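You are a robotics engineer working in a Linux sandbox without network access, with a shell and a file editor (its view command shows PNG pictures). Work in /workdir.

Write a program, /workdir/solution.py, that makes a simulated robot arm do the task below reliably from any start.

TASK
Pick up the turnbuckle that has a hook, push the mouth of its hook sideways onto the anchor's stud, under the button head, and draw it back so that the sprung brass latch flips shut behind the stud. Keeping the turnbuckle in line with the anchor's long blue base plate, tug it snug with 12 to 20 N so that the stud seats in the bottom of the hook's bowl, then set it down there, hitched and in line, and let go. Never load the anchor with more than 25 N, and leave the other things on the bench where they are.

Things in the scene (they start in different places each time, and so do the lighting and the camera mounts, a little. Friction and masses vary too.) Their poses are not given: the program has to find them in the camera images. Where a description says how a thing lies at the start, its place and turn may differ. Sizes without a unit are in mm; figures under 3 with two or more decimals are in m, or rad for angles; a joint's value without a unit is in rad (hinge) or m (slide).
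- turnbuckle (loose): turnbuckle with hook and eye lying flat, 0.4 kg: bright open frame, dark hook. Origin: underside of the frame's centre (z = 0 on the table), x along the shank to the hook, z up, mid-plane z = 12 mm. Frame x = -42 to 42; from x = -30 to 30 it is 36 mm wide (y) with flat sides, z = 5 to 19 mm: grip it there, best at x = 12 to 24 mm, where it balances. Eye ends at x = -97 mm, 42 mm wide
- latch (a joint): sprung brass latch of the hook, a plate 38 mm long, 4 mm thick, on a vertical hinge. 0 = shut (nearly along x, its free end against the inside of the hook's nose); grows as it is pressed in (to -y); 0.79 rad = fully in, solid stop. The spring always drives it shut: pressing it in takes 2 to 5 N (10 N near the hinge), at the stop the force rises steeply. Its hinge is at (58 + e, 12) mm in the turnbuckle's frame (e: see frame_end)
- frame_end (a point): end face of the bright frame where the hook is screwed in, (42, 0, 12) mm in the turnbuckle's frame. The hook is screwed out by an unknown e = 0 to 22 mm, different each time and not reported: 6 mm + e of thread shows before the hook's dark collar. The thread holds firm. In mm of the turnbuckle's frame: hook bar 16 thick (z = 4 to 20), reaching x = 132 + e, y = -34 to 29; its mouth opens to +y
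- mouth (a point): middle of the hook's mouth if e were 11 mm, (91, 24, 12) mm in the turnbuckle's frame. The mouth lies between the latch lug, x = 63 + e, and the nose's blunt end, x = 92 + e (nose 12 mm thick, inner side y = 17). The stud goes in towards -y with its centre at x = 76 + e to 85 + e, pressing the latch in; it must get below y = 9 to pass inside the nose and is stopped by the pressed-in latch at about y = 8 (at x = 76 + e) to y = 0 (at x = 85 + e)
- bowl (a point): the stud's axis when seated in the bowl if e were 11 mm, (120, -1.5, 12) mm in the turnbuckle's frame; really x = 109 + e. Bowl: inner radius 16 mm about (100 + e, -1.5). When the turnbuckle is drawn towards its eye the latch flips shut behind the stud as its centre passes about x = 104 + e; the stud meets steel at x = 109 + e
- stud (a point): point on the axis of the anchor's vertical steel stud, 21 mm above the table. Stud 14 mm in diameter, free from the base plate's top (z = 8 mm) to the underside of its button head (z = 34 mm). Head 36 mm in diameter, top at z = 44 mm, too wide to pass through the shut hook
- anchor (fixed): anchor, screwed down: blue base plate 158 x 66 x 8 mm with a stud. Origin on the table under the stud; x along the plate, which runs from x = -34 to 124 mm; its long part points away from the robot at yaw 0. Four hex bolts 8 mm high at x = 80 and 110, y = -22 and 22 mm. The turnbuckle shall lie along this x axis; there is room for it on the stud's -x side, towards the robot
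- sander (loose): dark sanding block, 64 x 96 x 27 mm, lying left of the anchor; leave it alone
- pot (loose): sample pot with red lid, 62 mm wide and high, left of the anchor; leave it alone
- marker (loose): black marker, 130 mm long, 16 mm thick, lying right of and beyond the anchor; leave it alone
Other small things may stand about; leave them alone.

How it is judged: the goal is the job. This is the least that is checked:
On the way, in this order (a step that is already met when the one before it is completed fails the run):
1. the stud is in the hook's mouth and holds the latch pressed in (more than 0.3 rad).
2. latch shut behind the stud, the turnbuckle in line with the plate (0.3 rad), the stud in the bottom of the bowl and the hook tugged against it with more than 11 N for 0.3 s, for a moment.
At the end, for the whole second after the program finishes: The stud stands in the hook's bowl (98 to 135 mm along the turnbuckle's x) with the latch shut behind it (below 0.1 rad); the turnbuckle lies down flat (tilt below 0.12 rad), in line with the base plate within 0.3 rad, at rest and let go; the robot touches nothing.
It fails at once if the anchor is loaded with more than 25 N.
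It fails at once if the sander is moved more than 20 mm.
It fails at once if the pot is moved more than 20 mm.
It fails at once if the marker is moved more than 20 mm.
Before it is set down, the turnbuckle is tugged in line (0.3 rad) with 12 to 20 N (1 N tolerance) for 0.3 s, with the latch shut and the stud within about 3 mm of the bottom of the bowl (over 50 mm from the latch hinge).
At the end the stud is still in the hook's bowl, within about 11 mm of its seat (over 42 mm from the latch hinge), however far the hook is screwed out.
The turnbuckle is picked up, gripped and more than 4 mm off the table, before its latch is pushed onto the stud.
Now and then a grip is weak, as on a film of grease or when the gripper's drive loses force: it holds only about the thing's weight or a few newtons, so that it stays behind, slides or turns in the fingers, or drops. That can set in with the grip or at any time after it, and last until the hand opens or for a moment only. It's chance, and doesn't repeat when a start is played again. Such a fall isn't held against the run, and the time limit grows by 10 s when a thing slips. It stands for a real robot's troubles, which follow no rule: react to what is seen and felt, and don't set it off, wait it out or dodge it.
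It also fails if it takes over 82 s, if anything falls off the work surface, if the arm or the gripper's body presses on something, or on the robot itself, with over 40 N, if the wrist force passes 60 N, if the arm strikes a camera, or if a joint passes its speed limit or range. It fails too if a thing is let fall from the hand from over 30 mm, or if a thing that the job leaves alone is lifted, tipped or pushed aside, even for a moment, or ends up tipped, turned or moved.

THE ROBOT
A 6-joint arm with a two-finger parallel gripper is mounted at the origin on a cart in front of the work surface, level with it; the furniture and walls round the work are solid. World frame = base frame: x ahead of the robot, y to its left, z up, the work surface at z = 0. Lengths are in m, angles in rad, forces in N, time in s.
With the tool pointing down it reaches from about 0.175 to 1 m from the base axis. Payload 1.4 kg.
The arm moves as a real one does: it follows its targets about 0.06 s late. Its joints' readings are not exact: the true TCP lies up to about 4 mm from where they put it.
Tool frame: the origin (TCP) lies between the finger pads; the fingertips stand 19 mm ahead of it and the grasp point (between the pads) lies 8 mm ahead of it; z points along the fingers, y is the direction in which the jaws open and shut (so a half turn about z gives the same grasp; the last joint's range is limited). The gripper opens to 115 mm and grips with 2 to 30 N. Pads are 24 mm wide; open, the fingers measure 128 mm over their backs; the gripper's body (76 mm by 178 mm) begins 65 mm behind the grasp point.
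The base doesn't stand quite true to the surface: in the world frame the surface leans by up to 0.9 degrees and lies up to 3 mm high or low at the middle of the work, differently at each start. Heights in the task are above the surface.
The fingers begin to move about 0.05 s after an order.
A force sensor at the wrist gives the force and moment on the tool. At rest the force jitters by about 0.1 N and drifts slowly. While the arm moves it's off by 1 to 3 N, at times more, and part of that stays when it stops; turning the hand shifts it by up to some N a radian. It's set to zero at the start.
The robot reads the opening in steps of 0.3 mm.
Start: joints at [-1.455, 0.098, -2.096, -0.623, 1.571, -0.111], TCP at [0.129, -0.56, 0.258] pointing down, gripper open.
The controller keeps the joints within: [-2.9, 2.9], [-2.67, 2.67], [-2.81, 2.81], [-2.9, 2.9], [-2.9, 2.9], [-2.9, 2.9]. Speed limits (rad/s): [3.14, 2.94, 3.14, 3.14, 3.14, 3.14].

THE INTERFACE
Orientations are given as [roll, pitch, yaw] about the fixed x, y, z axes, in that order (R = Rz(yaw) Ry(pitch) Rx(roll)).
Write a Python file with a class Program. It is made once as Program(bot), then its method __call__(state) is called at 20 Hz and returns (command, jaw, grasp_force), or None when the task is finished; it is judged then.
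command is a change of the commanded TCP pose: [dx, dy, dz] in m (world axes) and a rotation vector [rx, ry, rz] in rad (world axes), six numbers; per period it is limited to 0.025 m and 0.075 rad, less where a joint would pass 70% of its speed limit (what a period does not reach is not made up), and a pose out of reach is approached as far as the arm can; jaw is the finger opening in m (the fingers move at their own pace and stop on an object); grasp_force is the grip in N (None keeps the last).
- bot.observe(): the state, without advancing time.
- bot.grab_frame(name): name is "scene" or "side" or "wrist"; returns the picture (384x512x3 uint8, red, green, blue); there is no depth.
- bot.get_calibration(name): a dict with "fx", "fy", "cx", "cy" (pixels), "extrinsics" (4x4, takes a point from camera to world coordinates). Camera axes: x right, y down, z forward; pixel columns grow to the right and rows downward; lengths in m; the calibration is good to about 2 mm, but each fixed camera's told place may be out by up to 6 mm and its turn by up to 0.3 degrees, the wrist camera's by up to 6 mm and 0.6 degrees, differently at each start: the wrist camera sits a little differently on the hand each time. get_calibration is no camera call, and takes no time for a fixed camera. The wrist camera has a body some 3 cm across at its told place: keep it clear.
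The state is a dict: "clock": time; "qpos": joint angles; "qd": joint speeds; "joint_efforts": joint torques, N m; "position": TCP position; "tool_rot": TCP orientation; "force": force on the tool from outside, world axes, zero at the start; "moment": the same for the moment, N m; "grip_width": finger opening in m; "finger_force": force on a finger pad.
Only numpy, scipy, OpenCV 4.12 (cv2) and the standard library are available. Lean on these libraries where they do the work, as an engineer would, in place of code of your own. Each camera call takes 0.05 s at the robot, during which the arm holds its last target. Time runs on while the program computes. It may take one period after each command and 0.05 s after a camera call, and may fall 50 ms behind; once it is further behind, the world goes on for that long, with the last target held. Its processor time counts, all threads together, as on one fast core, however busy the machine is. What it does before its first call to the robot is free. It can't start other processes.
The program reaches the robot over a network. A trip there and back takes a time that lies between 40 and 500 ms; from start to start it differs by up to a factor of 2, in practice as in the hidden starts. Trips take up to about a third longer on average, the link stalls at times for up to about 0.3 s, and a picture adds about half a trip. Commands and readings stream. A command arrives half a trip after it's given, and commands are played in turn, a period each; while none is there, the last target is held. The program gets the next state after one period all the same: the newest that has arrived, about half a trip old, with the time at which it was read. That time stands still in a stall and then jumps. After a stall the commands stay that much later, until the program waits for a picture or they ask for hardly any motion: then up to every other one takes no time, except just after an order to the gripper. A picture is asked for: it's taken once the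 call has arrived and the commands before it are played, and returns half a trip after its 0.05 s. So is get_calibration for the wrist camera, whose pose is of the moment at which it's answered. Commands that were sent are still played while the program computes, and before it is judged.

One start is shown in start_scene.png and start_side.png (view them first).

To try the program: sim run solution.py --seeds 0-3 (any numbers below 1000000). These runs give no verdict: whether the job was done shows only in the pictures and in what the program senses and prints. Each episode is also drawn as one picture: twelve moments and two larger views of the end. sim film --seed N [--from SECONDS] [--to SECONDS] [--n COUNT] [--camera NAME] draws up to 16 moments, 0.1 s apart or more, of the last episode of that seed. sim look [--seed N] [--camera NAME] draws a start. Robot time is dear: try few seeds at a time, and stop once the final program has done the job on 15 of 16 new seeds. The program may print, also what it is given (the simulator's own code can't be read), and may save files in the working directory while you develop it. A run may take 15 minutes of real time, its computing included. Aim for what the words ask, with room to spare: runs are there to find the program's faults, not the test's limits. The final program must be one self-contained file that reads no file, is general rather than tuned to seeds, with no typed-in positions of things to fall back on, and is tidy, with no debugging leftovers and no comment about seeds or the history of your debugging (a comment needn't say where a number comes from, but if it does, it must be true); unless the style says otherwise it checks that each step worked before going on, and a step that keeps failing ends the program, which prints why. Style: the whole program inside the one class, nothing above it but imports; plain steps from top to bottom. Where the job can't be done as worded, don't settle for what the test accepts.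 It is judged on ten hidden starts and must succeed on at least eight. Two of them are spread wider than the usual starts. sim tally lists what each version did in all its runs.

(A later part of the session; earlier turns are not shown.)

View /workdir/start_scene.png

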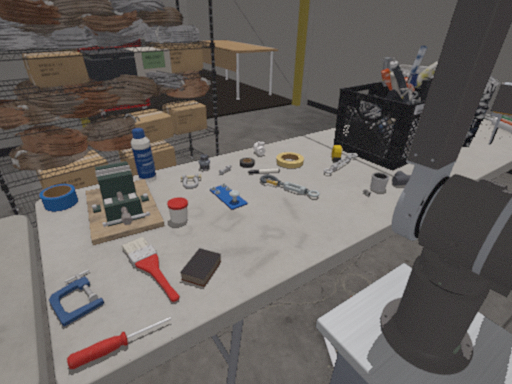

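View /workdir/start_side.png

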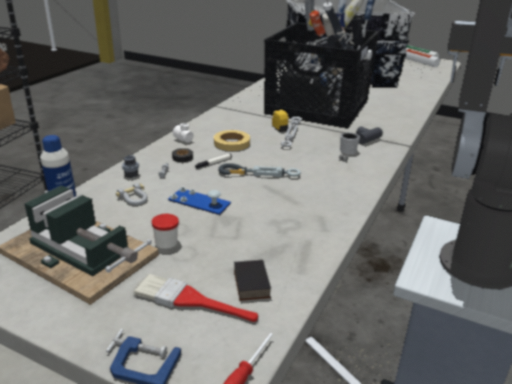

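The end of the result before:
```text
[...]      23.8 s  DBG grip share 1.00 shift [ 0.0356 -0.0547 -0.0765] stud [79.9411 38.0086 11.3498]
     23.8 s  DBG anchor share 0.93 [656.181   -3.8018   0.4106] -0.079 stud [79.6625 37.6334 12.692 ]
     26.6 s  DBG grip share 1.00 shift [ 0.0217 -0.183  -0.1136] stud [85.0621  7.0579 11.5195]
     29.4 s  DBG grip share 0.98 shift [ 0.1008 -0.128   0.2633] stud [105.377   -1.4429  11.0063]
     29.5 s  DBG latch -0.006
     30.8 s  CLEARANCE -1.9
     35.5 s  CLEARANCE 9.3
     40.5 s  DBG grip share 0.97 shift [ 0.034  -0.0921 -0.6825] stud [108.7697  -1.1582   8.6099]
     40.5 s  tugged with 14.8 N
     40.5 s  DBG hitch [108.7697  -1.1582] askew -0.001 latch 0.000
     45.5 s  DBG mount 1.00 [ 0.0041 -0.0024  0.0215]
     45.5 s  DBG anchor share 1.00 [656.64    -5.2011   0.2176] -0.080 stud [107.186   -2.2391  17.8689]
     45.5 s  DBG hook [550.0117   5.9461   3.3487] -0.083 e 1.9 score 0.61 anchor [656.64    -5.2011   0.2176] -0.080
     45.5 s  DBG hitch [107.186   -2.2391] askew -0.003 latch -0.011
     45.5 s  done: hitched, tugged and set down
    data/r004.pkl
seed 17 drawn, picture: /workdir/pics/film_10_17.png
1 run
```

```bash
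cd /workdir; cat > t3.py <<'E'
from off import *
for r in (1,2,3,4):
    F,L=pickle.load(open('data/r%03d.pkl'%r,'rb'))
    for f in F[1:]:
        fits=[x for x in f['fits'] if x[0]]
        if not fits: continue
        P=load(f);P.anchor=fits[0][1][0];P.hook=[x for x in f['fits'] if not x[0]][-1][1][0]
        mask=P.uncovered(P.hook, np.vstack([P.hook_discs, P.latch_discs]), [P.HOOK_MID]);o=P.anchor_outline;out=[]
        for sel in (o[:,7]>=0,o[:,7]==0,o[:,7]==1):
            a,_,sh=P.fit(P.anchor,o[sel],0,mask,0.003,(.01,.01,.01,.01,0));out.append((a[:3,3]-P.anchor[:3,3])*1e3)
        P.fit(P.anchor,o,0,mask,0.003,(0,0,0,0,0));e=np.where(P.dbg[3],P.dbg[2],np.nan)*1e3
        print(r,'cam h %.3f z %.1f'%(P.eye[2],P.anchor[2,3]*1e3),'head',out[1],'plate',out[2],'res head %.2f'%np.nanmedian(e[:60]),[round(float(np.nanmedian(e[a:b])),2) for a,b in ((60,105),(105,123),(123,168),(168,186))])
F,L=pickle.load(open('data/r003.pkl','rb'))
cv2.imwrite('m.png',np.hstack([cv2.resize(F[i]['im'][:200,:270,::-1],None,fx=3.5,fy=3.5,interpolation=cv2.INTER_CUBIC) for i in (6,7)]))
E
python3 -W ignore t3.py; python3 trace.py 3 33 40.5 2
```

View /workdir/m.png

```text
1 cam h 0.211 z -2.4 head [-0.1   0.89 -1.78] plate [-0.19  0.    0.02] res head -0.20 [0.02, nan, nan, 0.25]
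1 cam h 0.162 z -1.2 head [-0.14  0.85 -1.72] plate [-0.03 -0.17  0.38] res head -0.24 [0.03, nan, 0.12, 0.15]
1 cam h 0.301 z -1.5 head [-0.06  0.12 -0.09] plate [-0.21 -0.02 -0.14] res head 0.01 [-0.01, nan, -0.02, 0.2]
2 cam h 0.212 z -6.4 head [-0.    0.04  0.02] plate [-0.04  0.08 -0.28] res head 0.06 [-0.03, nan, -0.01, 0.01]
2 cam h 0.160 z -4.4 head [-0.19  0.81 -1.23] plate [ 0.24 -0.32  0.54] res head -0.09 [0.03, nan, 0.21, -0.08]
2 cam h 0.304 z -4.1 head [-0.22  0.37  0.13] plate [ 0.17 -0.1   0.07] res head 0.21 [-0.05, nan, 0.05, -0.15]
3 cam h 0.212 z 1.9 head [ 0.    0.02 -0.65] plate [0.1  0.45 0.19] res head -0.09 [0.43, nan, nan, 0.01]
3 cam h 0.165 z 2.5 head [-0.02  0.12 -0.76] plate [ 0.31 -0.14  1.22] res head -0.08 [0.49, nan, -0.01, 0.03]
3 cam h 0.301 z 2.3 head [-0.26 -0.44 -0.13] plate [0.11 0.02 0.02] res head 0.22 [0.0, nan, -0.01, -0.12]
4 cam h 0.210 z -0.9 head [-0.02 -0.09 -0.3 ] plate [0.08 0.29 0.14] res head -0.11 [0.33, nan, nan, -0.02]
4 cam h 0.160 z 0.4 head [-0.09  0.29 -0.73] plate [ 0.41 -0.27  1.31] res head -0.10 [0.42, nan, 0.11, -0.05]
4 cam h 0.299 z 0.2 head [-0.14 -0.4  -0.06] plate [ 0.27 -0.01  0.05] res head 0.13 [0.01, nan, 0.01, -0.26]
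33.09 [-95.90   1.30  32.23] [-0.22 -0.17  0.21] F [-0.49  0.10 -3.84] My 0.063 w 35.7 ff 30.0 draw_back/settle/wait/wait_for
33.18 [-95.90   1.30  32.23] [-0.16 -0.17  0.17] F [-0.34  0.06 -3.78] My 0.057 w 35.7 ff 30.0 draw_back/settle/wait/wait_for
33.29 [-95.90   1.30  32.23] [-0.08 -0.15  0.23] F [-0.35  0.15 -3.77] My 0.058 w 35.7 ff 30.0 draw_back/note_free_force/wait/wait_for
33.39 [-96.10   1.30  32.23] [ 0.09 -0.12  0.22] F [-0.26  0.09 -3.80] My 0.060 w 35.7 ff 30.0 tug
33.49 [-96.50   1.30  32.23] [ 0.51 -0.12  0.24] F [-0.42  0.11 -3.78] My 0.055 w 35.7 ff 30.0 tug
33.59 [-96.90   1.30  32.23] [ 0.93 -0.13  0.26] F [-0.34  0.07 -3.82] My 0.061 w 35.7 ff 30.0 tug
33.69 [-97.30   1.30  32.23] [ 1.43 -0.11  0.37] F [-0.34  0.01 -3.74] My 0.045 w 35.7 ff 30.0 tug
33.79 [-97.70   1.30  32.23] [ 1.39 -0.11  0.44] F [-0.37  0.04 -3.70] My 0.062 w 35.7 ff 30.0 tug
33.89 [-98.10   1.29  32.23] [ 1.05 -0.14  0.43] F [-0.51 -0.03 -3.86] My 0.070 w 35.7 ff 30.0 tug
33.99 [-98.50   1.29  32.22] [ 0.92 -0.10  0.46] F [-0.42  0.09 -3.92] My 0.062 w 35.7 ff 30.0 tug
34.09 [-98.90   1.29  32.22] [ 0.92 -0.10  0.50] F [-0.28  0.19 -3.92] My 0.057 w 35.7 ff 30.0 tug
34.19 [-99.30   1.29  32.22] [ 0.90 -0.09  0.51] F [ 0.06  0.03 -3.80] My -0.027 w 35.7 ff 30.0 tug
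34.29 [-99.70   1.28  32.21] [ 1.23 -0.06  0.72] F [ 1.39  0.02 -4.14] My -0.227 w 35.7 ff 30.0 tug
34.39 [-100.10    1.28   32.19] [ 1.56 -0.04  0.97] F [ 2.84  0.14 -4.49] My -0.469 w 35.7 ff 30.0 tug
34.49 [-100.50    1.28   32.15] [ 1.88 -0.06  1.20] F [ 4.87  0.18 -4.90] My -0.800 w 35.7 ff 30.0 tug
34.59 [-100.88    1.28   32.09] [ 2.22 -0.04  1.45] F [ 6.35  0.12 -5.13] My -1.026 w 35.7 ff 30.0 tug
34.68 [-101.22    1.28   32.03] [ 2.49 -0.05  1.65] F [ 7.33  0.07 -5.33] My -1.167 w 35.7 ff 30.0 tug
34.79 [-101.52    1.28   31.96] [ 2.76 -0.08  1.89] F [ 8.40  0.07 -5.53] My -1.345 w 35.7 ff 30.0 tug
34.89 [-101.78    1.28   31.88] [ 3.00 -0.07  2.11] F [ 9.48  0.08 -6.03] My -1.508 w 35.7 ff 30.0 tug
34.99 [-102.02    1.27   31.80] [ 3.22 -0.06  2.30] F [ 9.49 -0.10 -5.45] My -1.586 w 35.7 ff 30.0 tug
35.10 [-102.24    1.27   31.73] [ 3.43 -0.06  2.46] F [10.49  0.01 -5.61] My -1.709 w 35.7 ff 30.0 tug
35.19 [-102.43    1.26   31.65] [ 3.62 -0.01  2.63] F [11.03 -0.08 -5.91] My -1.792 w 35.7 ff 30.0 tug
35.29 [-102.59    1.25   31.56] [ 3.74 -0.04  2.72] F [11.72 -0.01 -6.25] My -1.910 w 35.7 ff 30.0 tug
35.40 [-102.73    1.25   31.45] [ 3.85 -0.03  2.88] F [12.45  0.01 -6.35] My -1.989 w 35.7 ff 30.0 tug
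35.49 [-102.85    1.24   31.35] [ 3.95 -0.02  3.00] F [12.89  0.05 -6.59] My -2.048 w 35.7 ff 30.0 tug
35.59 [-102.95    1.24   31.23] [ 4.06 -0.01  3.17] F [13.21 -0.01 -6.80] My -2.101 w 35.7 ff 30.0 tug
35.69 [-103.05    1.23   31.11] [ 4.15 -0.01  3.32] F [13.15 -0.08 -6.56] My -2.097 w 35.7 ff 30.0 tug
35.79 [-103.17    1.22   31.03] [4.30 0.00 3.48] F [12.56 -0.23 -5.68] My -2.077 w 35.7 ff 30.0 tug
35.89 [-103.29    1.20   30.96] [4.37 0.02 3.54] F [12.68 -0.29 -5.80] My -2.100 w 35.7 ff 30.0 tug
36.00 [-103.40    1.18   30.87] [4.47 0.03 3.67] F [13.11 -0.25 -6.03] My -2.156 w 35.7 ff 30.0 tug
36.09 [-103.49    1.17   30.78] [4.55 0.05 3.78] F [13.48 -0.23 -6.07] My -2.204 w 35.7 ff 30.0 tug
36.19 [-103.58    1.16   30.68] [4.65 0.05 3.92] F [13.73 -0.21 -6.31] My -2.231 w 35.7 ff 30.0 tug
36.29 [-103.64    1.14   30.58] [4.71 0.06 4.06] F [14.07 -0.17 -6.34] My -2.262 w 35.7 ff 30.0 tug
36.39 [-103.70    1.13   30.47] [4.73 0.08 4.15] F [14.19 -0.07 -6.54] My -2.276 w 35.7 ff 30.0 tug
36.49 [-103.76    1.12   30.36] [4.79 0.08 4.28] F [14.22 -0.03 -6.67] My -2.293 w 35.7 ff 30.0 tug
36.59 [-103.82    1.11   30.24] [4.88 0.11 4.47] F [14.30 -0.12 -6.78] My -2.298 w 35.7 ff 30.0 tug
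36.69 [-103.82    1.11   30.24] [4.87 0.10 4.47] F [14.39 -0.11 -6.83] My -2.304 w 35.7 ff 30.0 tug/check_grip/look/look/settle/wait/wait_for
36.79 [-103.82    1.11   30.24] [4.85 0.11 4.38] F [14.37 -0.08 -6.60] My -2.311 w 35.7 ff 30.0 tug/check_grip/look/look/settle/wait/wait_for
37.08 [-103.42    1.10   30.13] [4.46 0.10 4.45] F [14.30 -0.14 -6.57] My -2.318 w 35.7 ff 30.0 tug
37.18 [-103.02    1.09   30.02] [4.07 0.12 4.55] F [14.41 -0.05 -6.57] My -2.321 w 35.7 ff 30.0 tug
37.28 [-102.62    1.09   29.92] [3.65 0.12 4.49] F [14.69  0.01 -6.11] My -2.435 w 35.7 ff 30.0 tug
37.38 [-102.22    1.08   29.86] [3.30 0.15 4.31] F [12.46 -0.16 -5.22] My -2.116 w 35.7 ff 30.0 tug
37.48 [-101.82    1.06   29.83] [2.93 0.17 4.08] F [10.70 -0.34 -4.33] My -1.884 w 35.7 ff 30.0 tug
37.58 [-101.42    1.04   29.83] [2.58 0.21 3.87] F [ 9.26 -0.62 -3.52] My -1.717 w 35.7 ff 30.0 tug
37.68 [-101.02    1.00   29.86] [2.22 0.27 3.63] F [ 7.96 -0.83 -2.79] My -1.534 w 35.7 ff 30.0 tug
37.78 [-100.62    0.97   29.91] [1.85 0.36 3.42] F [ 7.00 -0.49 -2.74] My -1.367 w 35.7 ff 30.0 tug
37.89 [-100.22    0.94   29.95] [1.49 0.44 3.20] F [ 6.06 -0.59 -2.70] My -1.214 w 35.7 ff 30.0 tug
37.98 [-99.82   0.91  29.99] [1.11 0.54 3.01] F [ 5.35 -0.40 -2.91] My -1.089 w 35.7 ff 30.0 tug
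38.08 [-99.42   0.90  30.02] [0.76 0.60 2.83] F [ 4.57 -0.23 -2.80] My -0.950 w 35.7 ff 30.0 tug
38.18 [-99.02   0.88  30.06] [0.39 0.67 2.56] F [ 4.51 -0.27 -2.81] My -0.942 w 35.7 ff 30.0 tug
38.28 [-98.62   0.88  30.10] [0.01 0.67 2.00] F [ 4.53  0.21 -2.76] My -0.922 w 35.7 ff 30.0 tug
38.38 [-98.22   0.89  30.14] [-0.38  0.45  1.28] F [ 4.31  0.40 -2.85] My -0.891 w 35.7 ff 30.0 tug
38.48 [-97.82   0.90  30.16] [-0.74  0.20  0.72] F [ 3.80  0.33 -3.09] My -0.792 w 35.7 ff 30.0 tug
38.58 [-97.42   0.91  30.19] [-1.11 -0.02  0.34] F [ 3.10  0.25 -3.30] My -0.624 w 35.7 ff 30.0 tug
38.68 [-97.02   0.91  30.21] [-1.42 -0.15  0.02] F [ 1.89  0.12 -3.27] My -0.389 w 35.7 ff 30.0 tug
38.78 [-97.02   0.91  30.21] [-1.36 -0.20 -0.21] F [ 0.47  0.19 -3.34] My -0.122 w 35.7 ff 30.0 set_down/settle/wait/wait_for
38.88 [-97.02   0.91  30.21] [-1.06 -0.21 -0.24] F [-0.42  0.05 -3.20] My 0.010 w 35.7 ff 30.0 set_down/settle/wait/wait_for
38.99 [-97.02   0.91  30.21] [-0.77 -0.15 -0.11] F [-0.48  0.11 -3.56] My 0.042 w 35.7 ff 30.0 set_down/note_free_force/wait/wait_for
39.08 [-97.02   0.91  29.61] [-0.68 -0.16  0.51] F [-0.31  0.08 -3.83] My 0.053 w 35.7 ff 30.0 set_down
39.19 [-97.02   0.91  28.41] [-0.52 -0.18  1.80] F [-0.43  0.44 -3.80] My 0.048 w 36.1 ff 10.0 set_down
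39.28 [-97.02   0.91  28.01] [-0.22 -0.10  2.10] F [-0.37  0.10 -3.40] My 0.037 w 36.1 ff 10.0 set_down
39.38 [-97.02   0.91  27.61] [ 0.12 -0.05  1.53] F [-0.88  0.05 -1.95] My -0.046 w 36.1 ff 10.0 set_down
39.48 [-97.02   0.91  27.41] [ 0.26 -0.06  1.08] F [-0.88 -0.16 -0.90] My -0.016 w 36.1 ff 10.0 set_down/wait_for
39.58 [-97.02   0.91  27.41] [ 0.31 -0.07  0.87] F [-1.20 -0.22 -0.69] My -0.024 w 36.1 ff 10.0 set_down/wait_for
39.68 [-97.02   0.91  27.41] [ 0.38 -0.04  0.76] F [-0.46 -0.09 -0.08] My -0.002 w 40.3 ff 0.0 set_down/wait_for
39.78 [-97.02   0.91  27.54] [ 0.44 -0.00  0.68] F [-0.42 -0.05  0.08] My 0.004 w 52.7 ff 0.0 set_down/move/move
39.88 [-97.02   0.91  30.30] [ 0.41 -0.02 -2.11] F [-0.51 -0.03  0.06] My 0.000 w 55.5 ff 0.0 set_down/move/move
39.98 [-97.02   0.91  37.90] [ 0.43 -0.03 -9.70] F [-0.39  0.03  0.05] My -0.001 w 55.9 ff 0.0 set_down/move/move
40.09 [-97.02   0.91  49.29] [ -0.19  -0.20 -19.59] F [-0.33  0.05 -0.39] My -0.004 w 55.9 ff 0.0 set_down/move/move
40.18 [-97.02   0.91  61.54] [ -0.62  -0.37 -25.14] F [-0.85  0.79 -0.55] My 0.009 w 55.9 ff 0.0 set_down/move/move
40.28 [-97.02   0.91  71.31] [ -0.26  -0.24 -21.98] F [-0.67  0.01 -0.12] My 0.012 w 55.9 ff 0.0 set_down/move/move
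40.38 [-97.02   0.91  76.45] [  0.61   0.04 -12.81] F [-0.05 -1.02 -0.12] My 0.006 w 55.9 ff 0.0 set_down/move/move
40.48 [-97.02   0.91  77.41] [ 1.27  0.25 -2.57] F [-0.19 -0.21  0.30] My 0.008 w 55.9 ff 0.0 set_down/move/move
```

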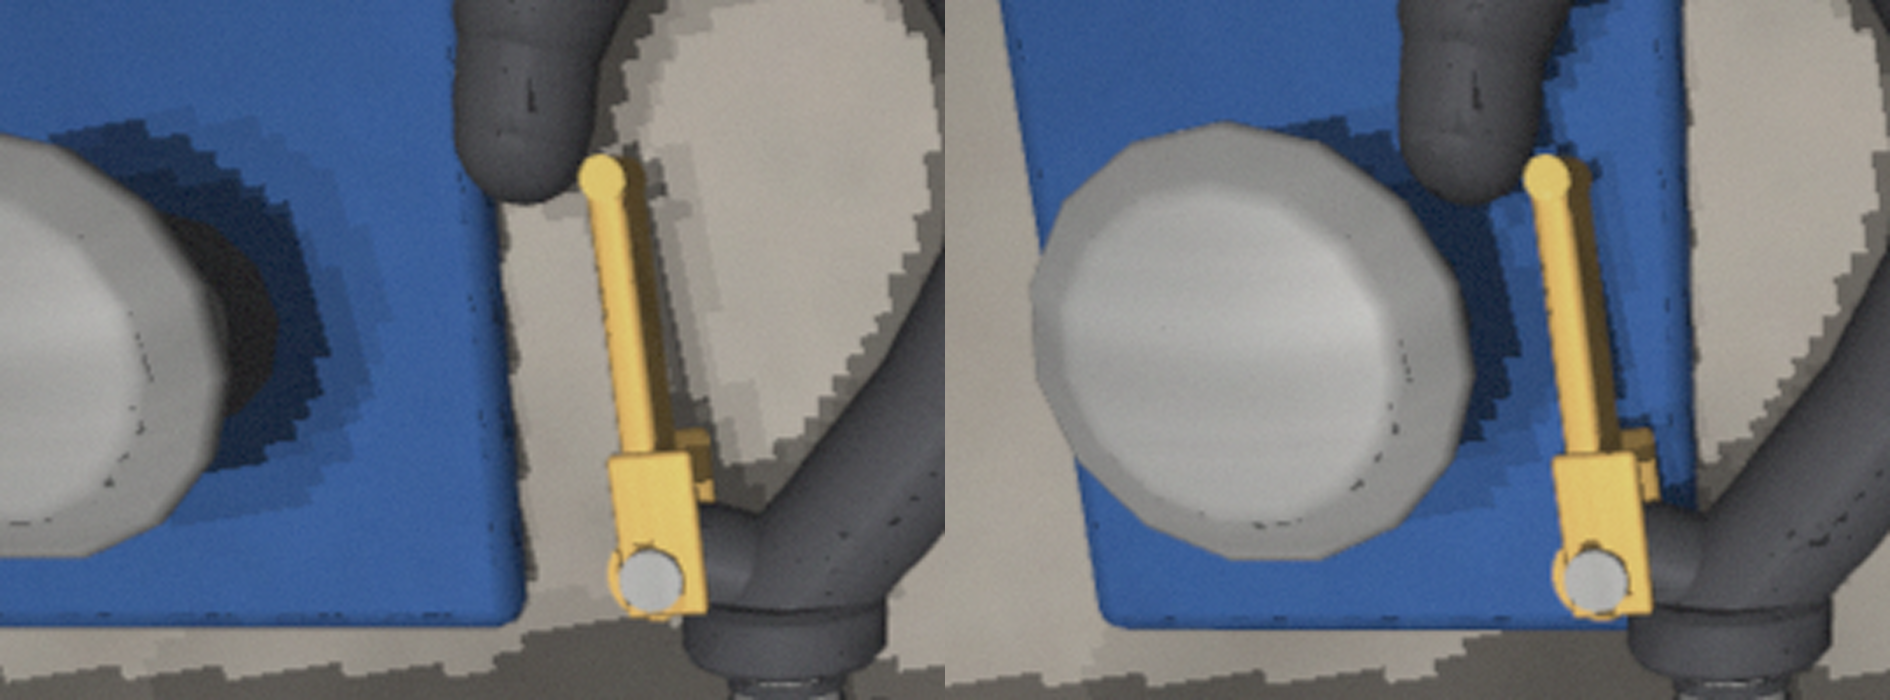

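```bash
cd /workdir; python3 - <<'E'
import pickle,numpy as np
for r in (2,3,4):
  F,L=pickle.load(open('data/r%03d.pkl'%r,'rb'));d={}
  for st,T,n in L:
    k='/'.join(n.split('/')[:2]);d[k]=max(d.get(k,0),np.linalg.norm(st['force']))
  print({k:round(float(v),1) for k,v in d.items()})
s=open('solution.py').read()
s=s.replace("edge(16 * head, 38, 2, 2, head, steel)","edge(16.6 * head, 37, 2, 1, head, steel)")
s=s.replace("(-28, 32 * side), (118, 32 * side), 45), 4, 3, 1,","(-28, 30.8 * side), (118, 30.8 * side), 45), 4, 2, 2,").replace("(45 + 78 * side, -27), (45 + 78 * side, 27), 18), 4, 3, 1,","(45 + 76.8 * side, -27), (45 + 76.8 * side, 27), 18), 4, 2, 2,")
s=s.replace("PAD = (11, 15.5, -31, 3)","PAD = (11, 16.5, -30, 3)").replace("2e-5 * error","3e-5 * error").replace("16.0, 2.5","16.0, 2.0").replace("FINGERTIP + 0.003\n","FINGERTIP + 0.0035\n")
open('solution.py','w').write(s)
E
sed -i "s/print(r,'cam h/print(r,'all',out[0],'cam h/" t3.py; python3 -W ignore t3.py
```

```text
{'locate/move': 2.0, 'locate/look': 0.3, 'locate/inspect': 1.5, 'pick_up/move': 11.7, 'pick_up/look': 3.0, 'pick_up/note_free_force': 0.4, 'pick_up/settle': 0.4, 'pick_up/wait_for': 0.4, 'bring_to_stud/move': 6.0, 'bring_to_stud/check_grip': 4.9, 'bring_to_stud/note_free_force': 4.8, 'press_latch/move': 6.6, 'press_latch/check_grip': 5.9, 'draw_back/draw_back': 6.2, 'draw_back/feel': 5.4, 'draw_back/move': 6.4, 'draw_back/settle': 4.8, 'draw_back/note_free_force': 4.8, 'tug': 16.6, 'tug/check_grip': 16.3, 'set_down/settle': 3.9, 'set_down/note_free_force': 4.3, 'set_down': 4.9, 'set_down/wait_for': 4.4, 'set_down/move': 0.8, 'check_result/inspect': 1.0, '': 0.2}
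{'locate/move': 2.6, 'locate/look': 0.5, 'locate/inspect': 1.6, 'pick_up/move': 19.8, 'pick_up/look': 4.1, 'pick_up/note_free_force': 0.6, 'pick_up/settle': 22.9, 'pick_up/wait_for': 0.7, 'bring_to_stud/move': 6.5, 'bring_to_stud/check_grip': 4.1, 'bring_to_stud/note_free_force': 4.0, 'press_latch/move': 5.7, 'press_latch/check_grip': 5.9, 'draw_back/draw_back': 6.3, 'draw_back/feel': 4.6, 'draw_back/move': 5.6, 'draw_back/settle': 4.1, 'draw_back/note_free_force': 3.9, 'tug': 16.0, 'tug/check_grip': 15.9, 'set_down/settle': 3.7, 'set_down/note_free_force': 3.7, 'set_down': 3.9, 'set_down/wait_for': 1.4, 'set_down/move': 1.3, 'check_result/inspect': 1.3, '': 0.6}
{'locate/move': 2.3, 'locate/look': 0.6, 'locate/inspect': 1.7, 'pick_up/move': 17.9, 'pick_up/look': 3.4, 'pick_up/note_free_force': 0.4, 'pick_up/settle': 12.6, 'pick_up/wait_for': 0.5, 'bring_to_stud/move': 6.5, 'bring_to_stud/check_grip': 4.4, 'bring_to_stud/note_free_force': 4.2, 'press_latch/move': 6.4, 'press_latch/check_grip': 5.8, 'draw_back/draw_back': 5.9, 'draw_back/feel': 4.7, 'draw_back/move': 5.5, 'draw_back/settle': 4.0, 'draw_back/note_free_force': 3.9, 'tug': 16.6, 'tug/check_grip': 16.2, 'set_down/settle': 2.6, 'set_down/note_free_force': 1.8, 'set_down': 4.0, 'set_down/wait_for': 5.1, 'set_down/move': 1.2, 'check_result/inspect': 0.9, '': 0.4}
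1 all [ 0.42 -1.08  3.61] cam h 0.211 z -2.4 head [ 0.39 -0.81  3.26] plate [-0.59  0.38  0.31] res head 0.60 [0.56, nan, nan, 0.62]
1 all [ 0.3  -0.59  2.78] cam h 0.162 z -1.2 head [ 0.24 -0.29  2.34] plate [ 0.19 -0.66  2.48] res head 0.48 [0.56, nan, 0.41, 0.56]
1 all [-0.16 -0.06  2.41] cam h 0.301 z -1.5 head [-0.64  0.09  0.03] plate [-0.06 -0.06  2.46] res head 0.60 [0.32, nan, 0.26, 0.58]
2 all [ 0.17 -1.19  3.67] cam h 0.212 z -6.4 head [ 0.11 -1.66  5.01] plate [ 0.11 -0.95  2.71] res head 0.72 [0.49, nan, 0.35, 0.44]
2 all [ 0.17 -0.6   2.78] cam h 0.160 z -4.4 head [ 0.02 -0.31  2.78] plate [ 0.33 -0.77  2.55] res head 0.59 [0.56, nan, 0.51, 0.36]
2 all [-0.21 -0.06  2.57] cam h 0.304 z -4.1 head [-0.79  0.49  0.25] plate [ 0.33 -0.16  2.7 ] res head 0.89 [0.27, nan, 0.35, 0.25]
3 all [ 0.11 -1.31  3.78] cam h 0.212 z 1.9 head [-0.01 -1.71  4.3 ] plate [-0.16  0.93  0.49] res head 0.52 [0.96, nan, nan, 0.4]
3 all [ 0.18 -0.75  2.86] cam h 0.165 z 2.5 head [ 0.1  -1.06  3.18] plate [ 0.4  -0.69  3.29] res head 0.49 [1.01, nan, 0.27, 0.47]
3 all [-0.17  0.    2.46] cam h 0.301 z 2.3 head [-0.81 -0.25 -0.04] plate [ 0.24 -0.06  2.58] res head 0.83 [0.34, nan, 0.27, 0.26]
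4 all [ 0.2  -1.25  3.7 ] cam h 0.210 z -0.9 head [ 0.11 -1.8   4.6 ] plate [-0.22  0.75  0.45] res head 0.60 [0.86, nan, nan, 0.35]
4 all [ 0.19 -0.69  2.84] cam h 0.160 z 0.4 head [ 0.06 -0.87  3.2 ] plate [ 0.51 -0.78  3.33] res head 0.60 [0.96, nan, 0.4, 0.38]
4 all [-0.12 -0.03  2.56] cam h 0.299 z 0.2 head [-0.7  -0.31  0.04] plate [ 0.37 -0.07  2.61] res head 0.68 [0.35, nan, 0.29, 0.11]
```

```bash
cd /workdir; sed 's/speed==0.015/False/' touch.py > touch2.py; cat solution.py tail.py touch2.py > dev.py; sim run dev.py --seeds 13 | grep -v "DBG mount"; cat solution.py tail.py > dev.py; sim run dev.py --seeds 14-16 | grep -v "DBG mount\|DBG low"
```

```text
seed 13: ran (52.68 s, 1.21 s of it while the program computed)
  peaks (forces smoothed over 0.04 s; joint_speed as a share of its limit): {'wrist_N': 47.27, 'joint_speed': 0.27}
  printed:
      7.0 s  DBG hook [ 372.5594 -217.1214   -0.0445] -0.494 e 6.8 score 0.58 anchor [538.0418 190.9846  -2.3517] -0.141
      8.8 s  DBG low 1.00 [ 372.3226 -216.2095    2.2176] -0.495
     11.5 s  DBG gripped 35.7 1.00 [-9.2875 -0.2613 22.5946] yaw 0.003 z 2.3
     12.8 s  DBG grip share 1.00 shift [ 0.0266 -0.0122  0.0328] stud [-47.5959 436.7653 -43.285 ]
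     16.1 s  DBG grip share 0.97 shift [-0.0531 -0.0083 -0.1177] stud [ 79.9134  64.3739 -38.4201]
     16.1 s  DBG anchor share 0.86 [534.9395 192.7729   2.8061] -0.141 stud [ 76.5937  65.7017 -33.2585]
     17.1 s  step failed: the hand or the hook has run into something
     20.5 s  DBG anchor share 0.97 [535.2541 192.7703   0.5569] -0.140 stud [77.4904 64.002  17.4061]
     20.5 s  DBG hook [449.088  141.0362   4.1508] -0.150 e -2.1 score 0.52 anchor [535.2541 192.7703   0.5569] -0.140
     22.5 s  DBG low 0.75 [448.1613 143.8105   4.0138] -0.172
     25.3 s  DBG gripped 35.0 0.92 [-14.392   -1.6997  19.0978] yaw 0.003 z 4.2
     26.7 s  DBG grip share 0.92 shift [-0.008  -0.0221 -0.1149] stud [ 77.7991  61.8039 -42.0023]
     27.6 s  DBG grip share 0.94 shift [-0.0228 -0.0328 -0.1452] stud [ 80.6795  64.4265 -37.533 ]
     27.6 s  DBG anchor share 0.87 [534.8449 192.6373   2.9019] -0.139 stud [ 80.2893  64.2358 -35.1887]
     29.2 s  DBG grip share 0.94 shift [-0.0077 -0.0339 -0.1822] stud [79.7936 64.0311  9.4003]
     30.6 s  DBG grip share 0.92 shift [-0.0474 -0.0274 -0.194 ] stud [80.0339 37.9544 11.4867]
     30.6 s  DBG anchor share 0.94 [534.3716 193.1415   2.7682] -0.140 stud [79.495  38.3878 11.353 ]
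     33.5 s  DBG grip share 0.90 shift [-0.0744 -0.1816 -0.0593] stud [85.191   7.1299 11.5968]
     36.2 s  DBG grip share 0.88 shift [ 0.3011 -0.0747  0.427 ] stud [104.9662  -1.6169  10.8122]
     36.4 s  DBG latch -0.020
     37.3 s  CLEARANCE -1.1
     41.8 s  CLEARANCE 8.4
     46.6 s  DBG grip share 0.92 shift [ 0.3417 -0.052   0.7677] stud [109.4566  -1.7319   9.5226]
     46.6 s  tugged with 14.7 N
     46.6 s  DBG hitch [109.4566  -1.7319] askew -0.000 latch -0.011
     51.1 s  DBG anchor share 0.96 [534.8511 192.5104   1.6007] -0.139 stud [107.815   -0.2831  12.3685]
     51.1 s  DBG hook [427.9222 206.3083  10.2322] -0.126 e 22.7 score 0.45 anchor [534.8511 192.5104   1.6007] -0.139
     51.1 s  DBG hitch [107.815   -0.2831] askew 0.014 latch -0.006
     51.1 s  done: hitched, tugged and set down
    data/r005.pkl
seed 13 drawn, picture: /workdir/pics/film_11_13.png
1 run
seed 14: ran (47.71 s, 1.21 s of it while the program computed)
  peaks (forces smoothed over 0.04 s; joint_speed as a share of its limit): {'wrist_N': 16.47, 'joint_speed': 0.27}
  printed:
      6.8 s  DBG hook [ 390.9407 -200.3142   -0.8977] 0.067 e 9.6 score 0.51 anchor [712.6323  81.9548  -1.0522] -0.292
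     11.4 s  DBG gripped 35.7 0.94 [-7.792   0.0273 22.4819] yaw 0.002 z 2.8
     12.9 s  DBG grip share 0.94 shift [ -1.667   -0.1052 -12.5375] stud [338.8168 263.4466 -29.44  ]
     12.9 s  step failed: the turnbuckle has slipped in the fingers
     18.8 s  DBG hook [ 390.634  -200.4919   -0.5279] 0.065 e 9.5 score 0.50 anchor [712.6323  81.9548  -1.0522] -0.292
     23.4 s  DBG gripped 35.7 0.94 [-7.7515  0.0494 22.3389] yaw -0.000 z 2.9
     24.9 s  DBG grip share 0.91 shift [-0.023  -0.007  -0.1278] stud [340.6107 260.9808 -42.078 ]
     27.9 s  DBG grip share 0.97 shift [-0.013  -0.0453 -0.1873] stud [ 80.0227  64.3963 -38.4717]
     27.9 s  DBG anchor share 0.89 [709.8357  80.5584   1.8199] -0.289 stud [ 77.749   62.251  -35.5997]
     29.6 s  DBG grip share 0.99 shift [-0.0312 -0.0269 -0.192 ] stud [80.1199 64.1188  9.7229]
     31.0 s  DBG grip share 1.00 shift [-0.0583  0.0141 -0.2442] stud [80.046  37.9244 11.5316]
     31.0 s  DBG anchor share 0.92 [709.2888  80.2017   2.2523] -0.290 stud [79.6236 37.4265 11.964 ]
     33.9 s  DBG grip share 0.97 shift [-0.1931 -0.0561 -0.4628] stud [85.3375  6.984  11.9032]
     36.7 s  DBG grip share 0.97 shift [-0.0957  0.0507 -0.3127] stud [105.3446  -1.536   11.2103]
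     36.8 s  DBG latch -0.016
     40.1 s  DBG grip share 0.93 shift [-0.0658  0.0686 -1.0424] stud [108.9098  -1.2607   8.6525]
     40.1 s  tugged with 15.3 N
     40.1 s  DBG hitch [108.9098  -1.2607] askew -0.001 latch -0.012
     46.1 s  DBG anchor share 1.00 [709.5304  80.5197   0.4753] -0.292 stud [106.6015  -1.8112  18.9441]
     46.1 s  DBG hook [607.8388 112.551    2.5312] -0.288 e 5.3 score 0.52 anchor [709.5304  80.5197   0.4753] -0.292
     46.1 s  DBG hitch [106.6015  -1.8112] askew 0.004 latch -0.001
     46.1 s  done: hitched, tugged and set down
    data/r008.pkl
seed 15: ran (35.07 s, 0.93 s of it while the program computed)
  peaks (forces smoothed over 0.04 s; joint_speed as a share of its limit): {'wrist_N': 16.38, 'joint_speed': 0.27}
  printed:
      6.5 s  DBG hook [ 486.9974 -115.0296   -4.9167] -0.239 e 4.3 score 0.54 anchor [574.1819  69.2226  -3.0242] -0.078
     11.1 s  DBG gripped 35.7 0.94 [-9.9253 -0.1783 22.5835] yaw 0.002 z -2.8
     12.6 s  DBG grip share 0.98 shift [-0.0589 -0.0153 -0.1136] stud [ 39.9853 200.1276 -38.7206]
     14.2 s  DBG grip share 1.00 shift [-0.2102  0.0217 -0.525 ] stud [ 80.0521  64.0485 -38.4595]
     14.2 s  DBG anchor share 0.85 [576.9423  66.6818  -0.0861] -0.078 stud [ 83.0062  61.7326 -35.524 ]
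     15.9 s  DBG grip share 1.00 shift [-0.2044  0.0448 -0.3634] stud [79.857  64.1398  9.2725]
     17.3 s  DBG grip share 1.00 shift [-0.253   0.0324 -0.3591] stud [80.0287 38.0156 11.4512]
     17.3 s  DBG anchor share 0.90 [576.9812  67.489   -1.4588] -0.077 stud [80.0039 38.8234 10.0785]
     20.2 s  DBG grip share 0.98 shift [-0.3294 -0.0297 -0.6066] stud [85.2754  7.0123 11.8968]
     23.0 s  DBG grip share 0.97 shift [-0.362   0.0906 -0.6764] stud [105.4475  -1.4896  11.4181]
     23.1 s  DBG latch -0.029
     27.0 s  DBG grip share 0.97 shift [-0.3488  0.0948 -0.9993] stud [109.1541  -1.4106   8.8415]
     27.0 s  tugged with 15.2 N
     27.0 s  DBG hitch [109.1541  -1.4106] askew -0.001 latch -0.027
     33.5 s  DBG anchor share 1.00 [575.8603  68.1583  -3.5888] -0.079 stud [106.2157  -1.6821  17.2465]
     33.5 s  DBG hook [470.0625  77.7209   0.1647] -0.074 e 0.8 score 0.53 anchor [575.8603  68.1583  -3.5888] -0.079
     33.5 s  DBG hitch [106.2157  -1.6821] askew 0.005 latch -0.012
     33.5 s  done: hitched, tugged and set down
    data/r006.pkl
seed 16: ran (44.61 s, 1.19 s of it while the program computed)
  peaks (forces smoothed over 0.04 s; joint_speed as a share of its limit): {'wrist_N': 16.39, 'joint_speed': 0.27}
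  printed:
      6.4 s  DBG hook [ 499.9194 -185.7492    2.894 ] 0.356 e 24.0 score 0.52 anchor [536.3256 202.3021  -1.1843] -0.090
     10.9 s  DBG gripped 35.7 0.96 [ 0.009  -0.234  23.0118] yaw 0.004 z 5.4
     12.2 s  step failed: the fingers have lost their hold
     15.0 s  DBG hook [ 502.1079 -192.6787    3.2029] 0.330 e 23.9 score 0.49 anchor [536.3256 202.3021  -1.1843] -0.090
     19.5 s  DBG gripped 35.7 0.94 [-0.2577 -0.2378 23.0418] yaw 0.002 z 5.5
     20.9 s  DBG grip share 0.98 shift [ 0.1459 -0.0178  0.1603] stud [159.2331 361.9329 -45.5879]
     24.0 s  DBG grip share 1.00 shift [ 0.0747 -0.0585  0.0045] stud [ 79.8698  64.2657 -38.4947]
     24.0 s  DBG anchor share 0.84 [536.5865 202.9234   2.9989] -0.090 stud [ 80.0742  64.9063 -34.3113]
     25.6 s  DBG grip share 1.00 shift [ 0.0552 -0.0599  0.0745] stud [79.8516 64.0792  9.1987]
     26.9 s  DBG grip share 0.98 shift [-0.0193 -0.0142 -0.2573] stud [80.0626 37.9425 11.7475]
     26.9 s  DBG anchor share 0.93 [536.4054 203.2359   2.8303] -0.090 stud [79.8542 38.2376 11.5791]
     29.9 s  DBG grip share 0.98 shift [-0.155  -0.1274 -0.5446] stud [85.4083  7.1255 11.999 ]
     32.6 s  DBG grip share 0.96 shift [-0.086  -0.0219 -0.3137] stud [105.2784  -1.5461  11.0145]
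     32.7 s  DBG latch -0.009
     36.4 s  DBG grip share 0.98 shift [-0.0465 -0.0919 -1.026 ] stud [109.1103  -1.6432   9.4434]
     36.4 s  tugged with 14.9 N
     36.4 s  DBG hitch [109.1103  -1.6432] askew -0.003 latch -0.003
     43.0 s  DBG anchor share 1.00 [536.2194 202.8003   1.5499] -0.090 stud [106.402   -1.4881  19.2557]
     43.0 s  DBG hook [430.3742 213.7721   3.2942] -0.089 e 20.2 score 0.51 anchor [536.2194 202.8003   1.5499] -0.090
     43.0 s  DBG hitch [106.402   -1.4881] askew 0.000 latch -0.016
     43.0 s  done: hitched, tugged and set down
    data/r007.pkl
seed 14 drawn, picture: /workdir/pics/film_14_14.png
seed 15 drawn, picture: /workdir/pics/film_14_15.png
seed 16 drawn, picture: /workdir/pics/film_14_16.png
3 run
```

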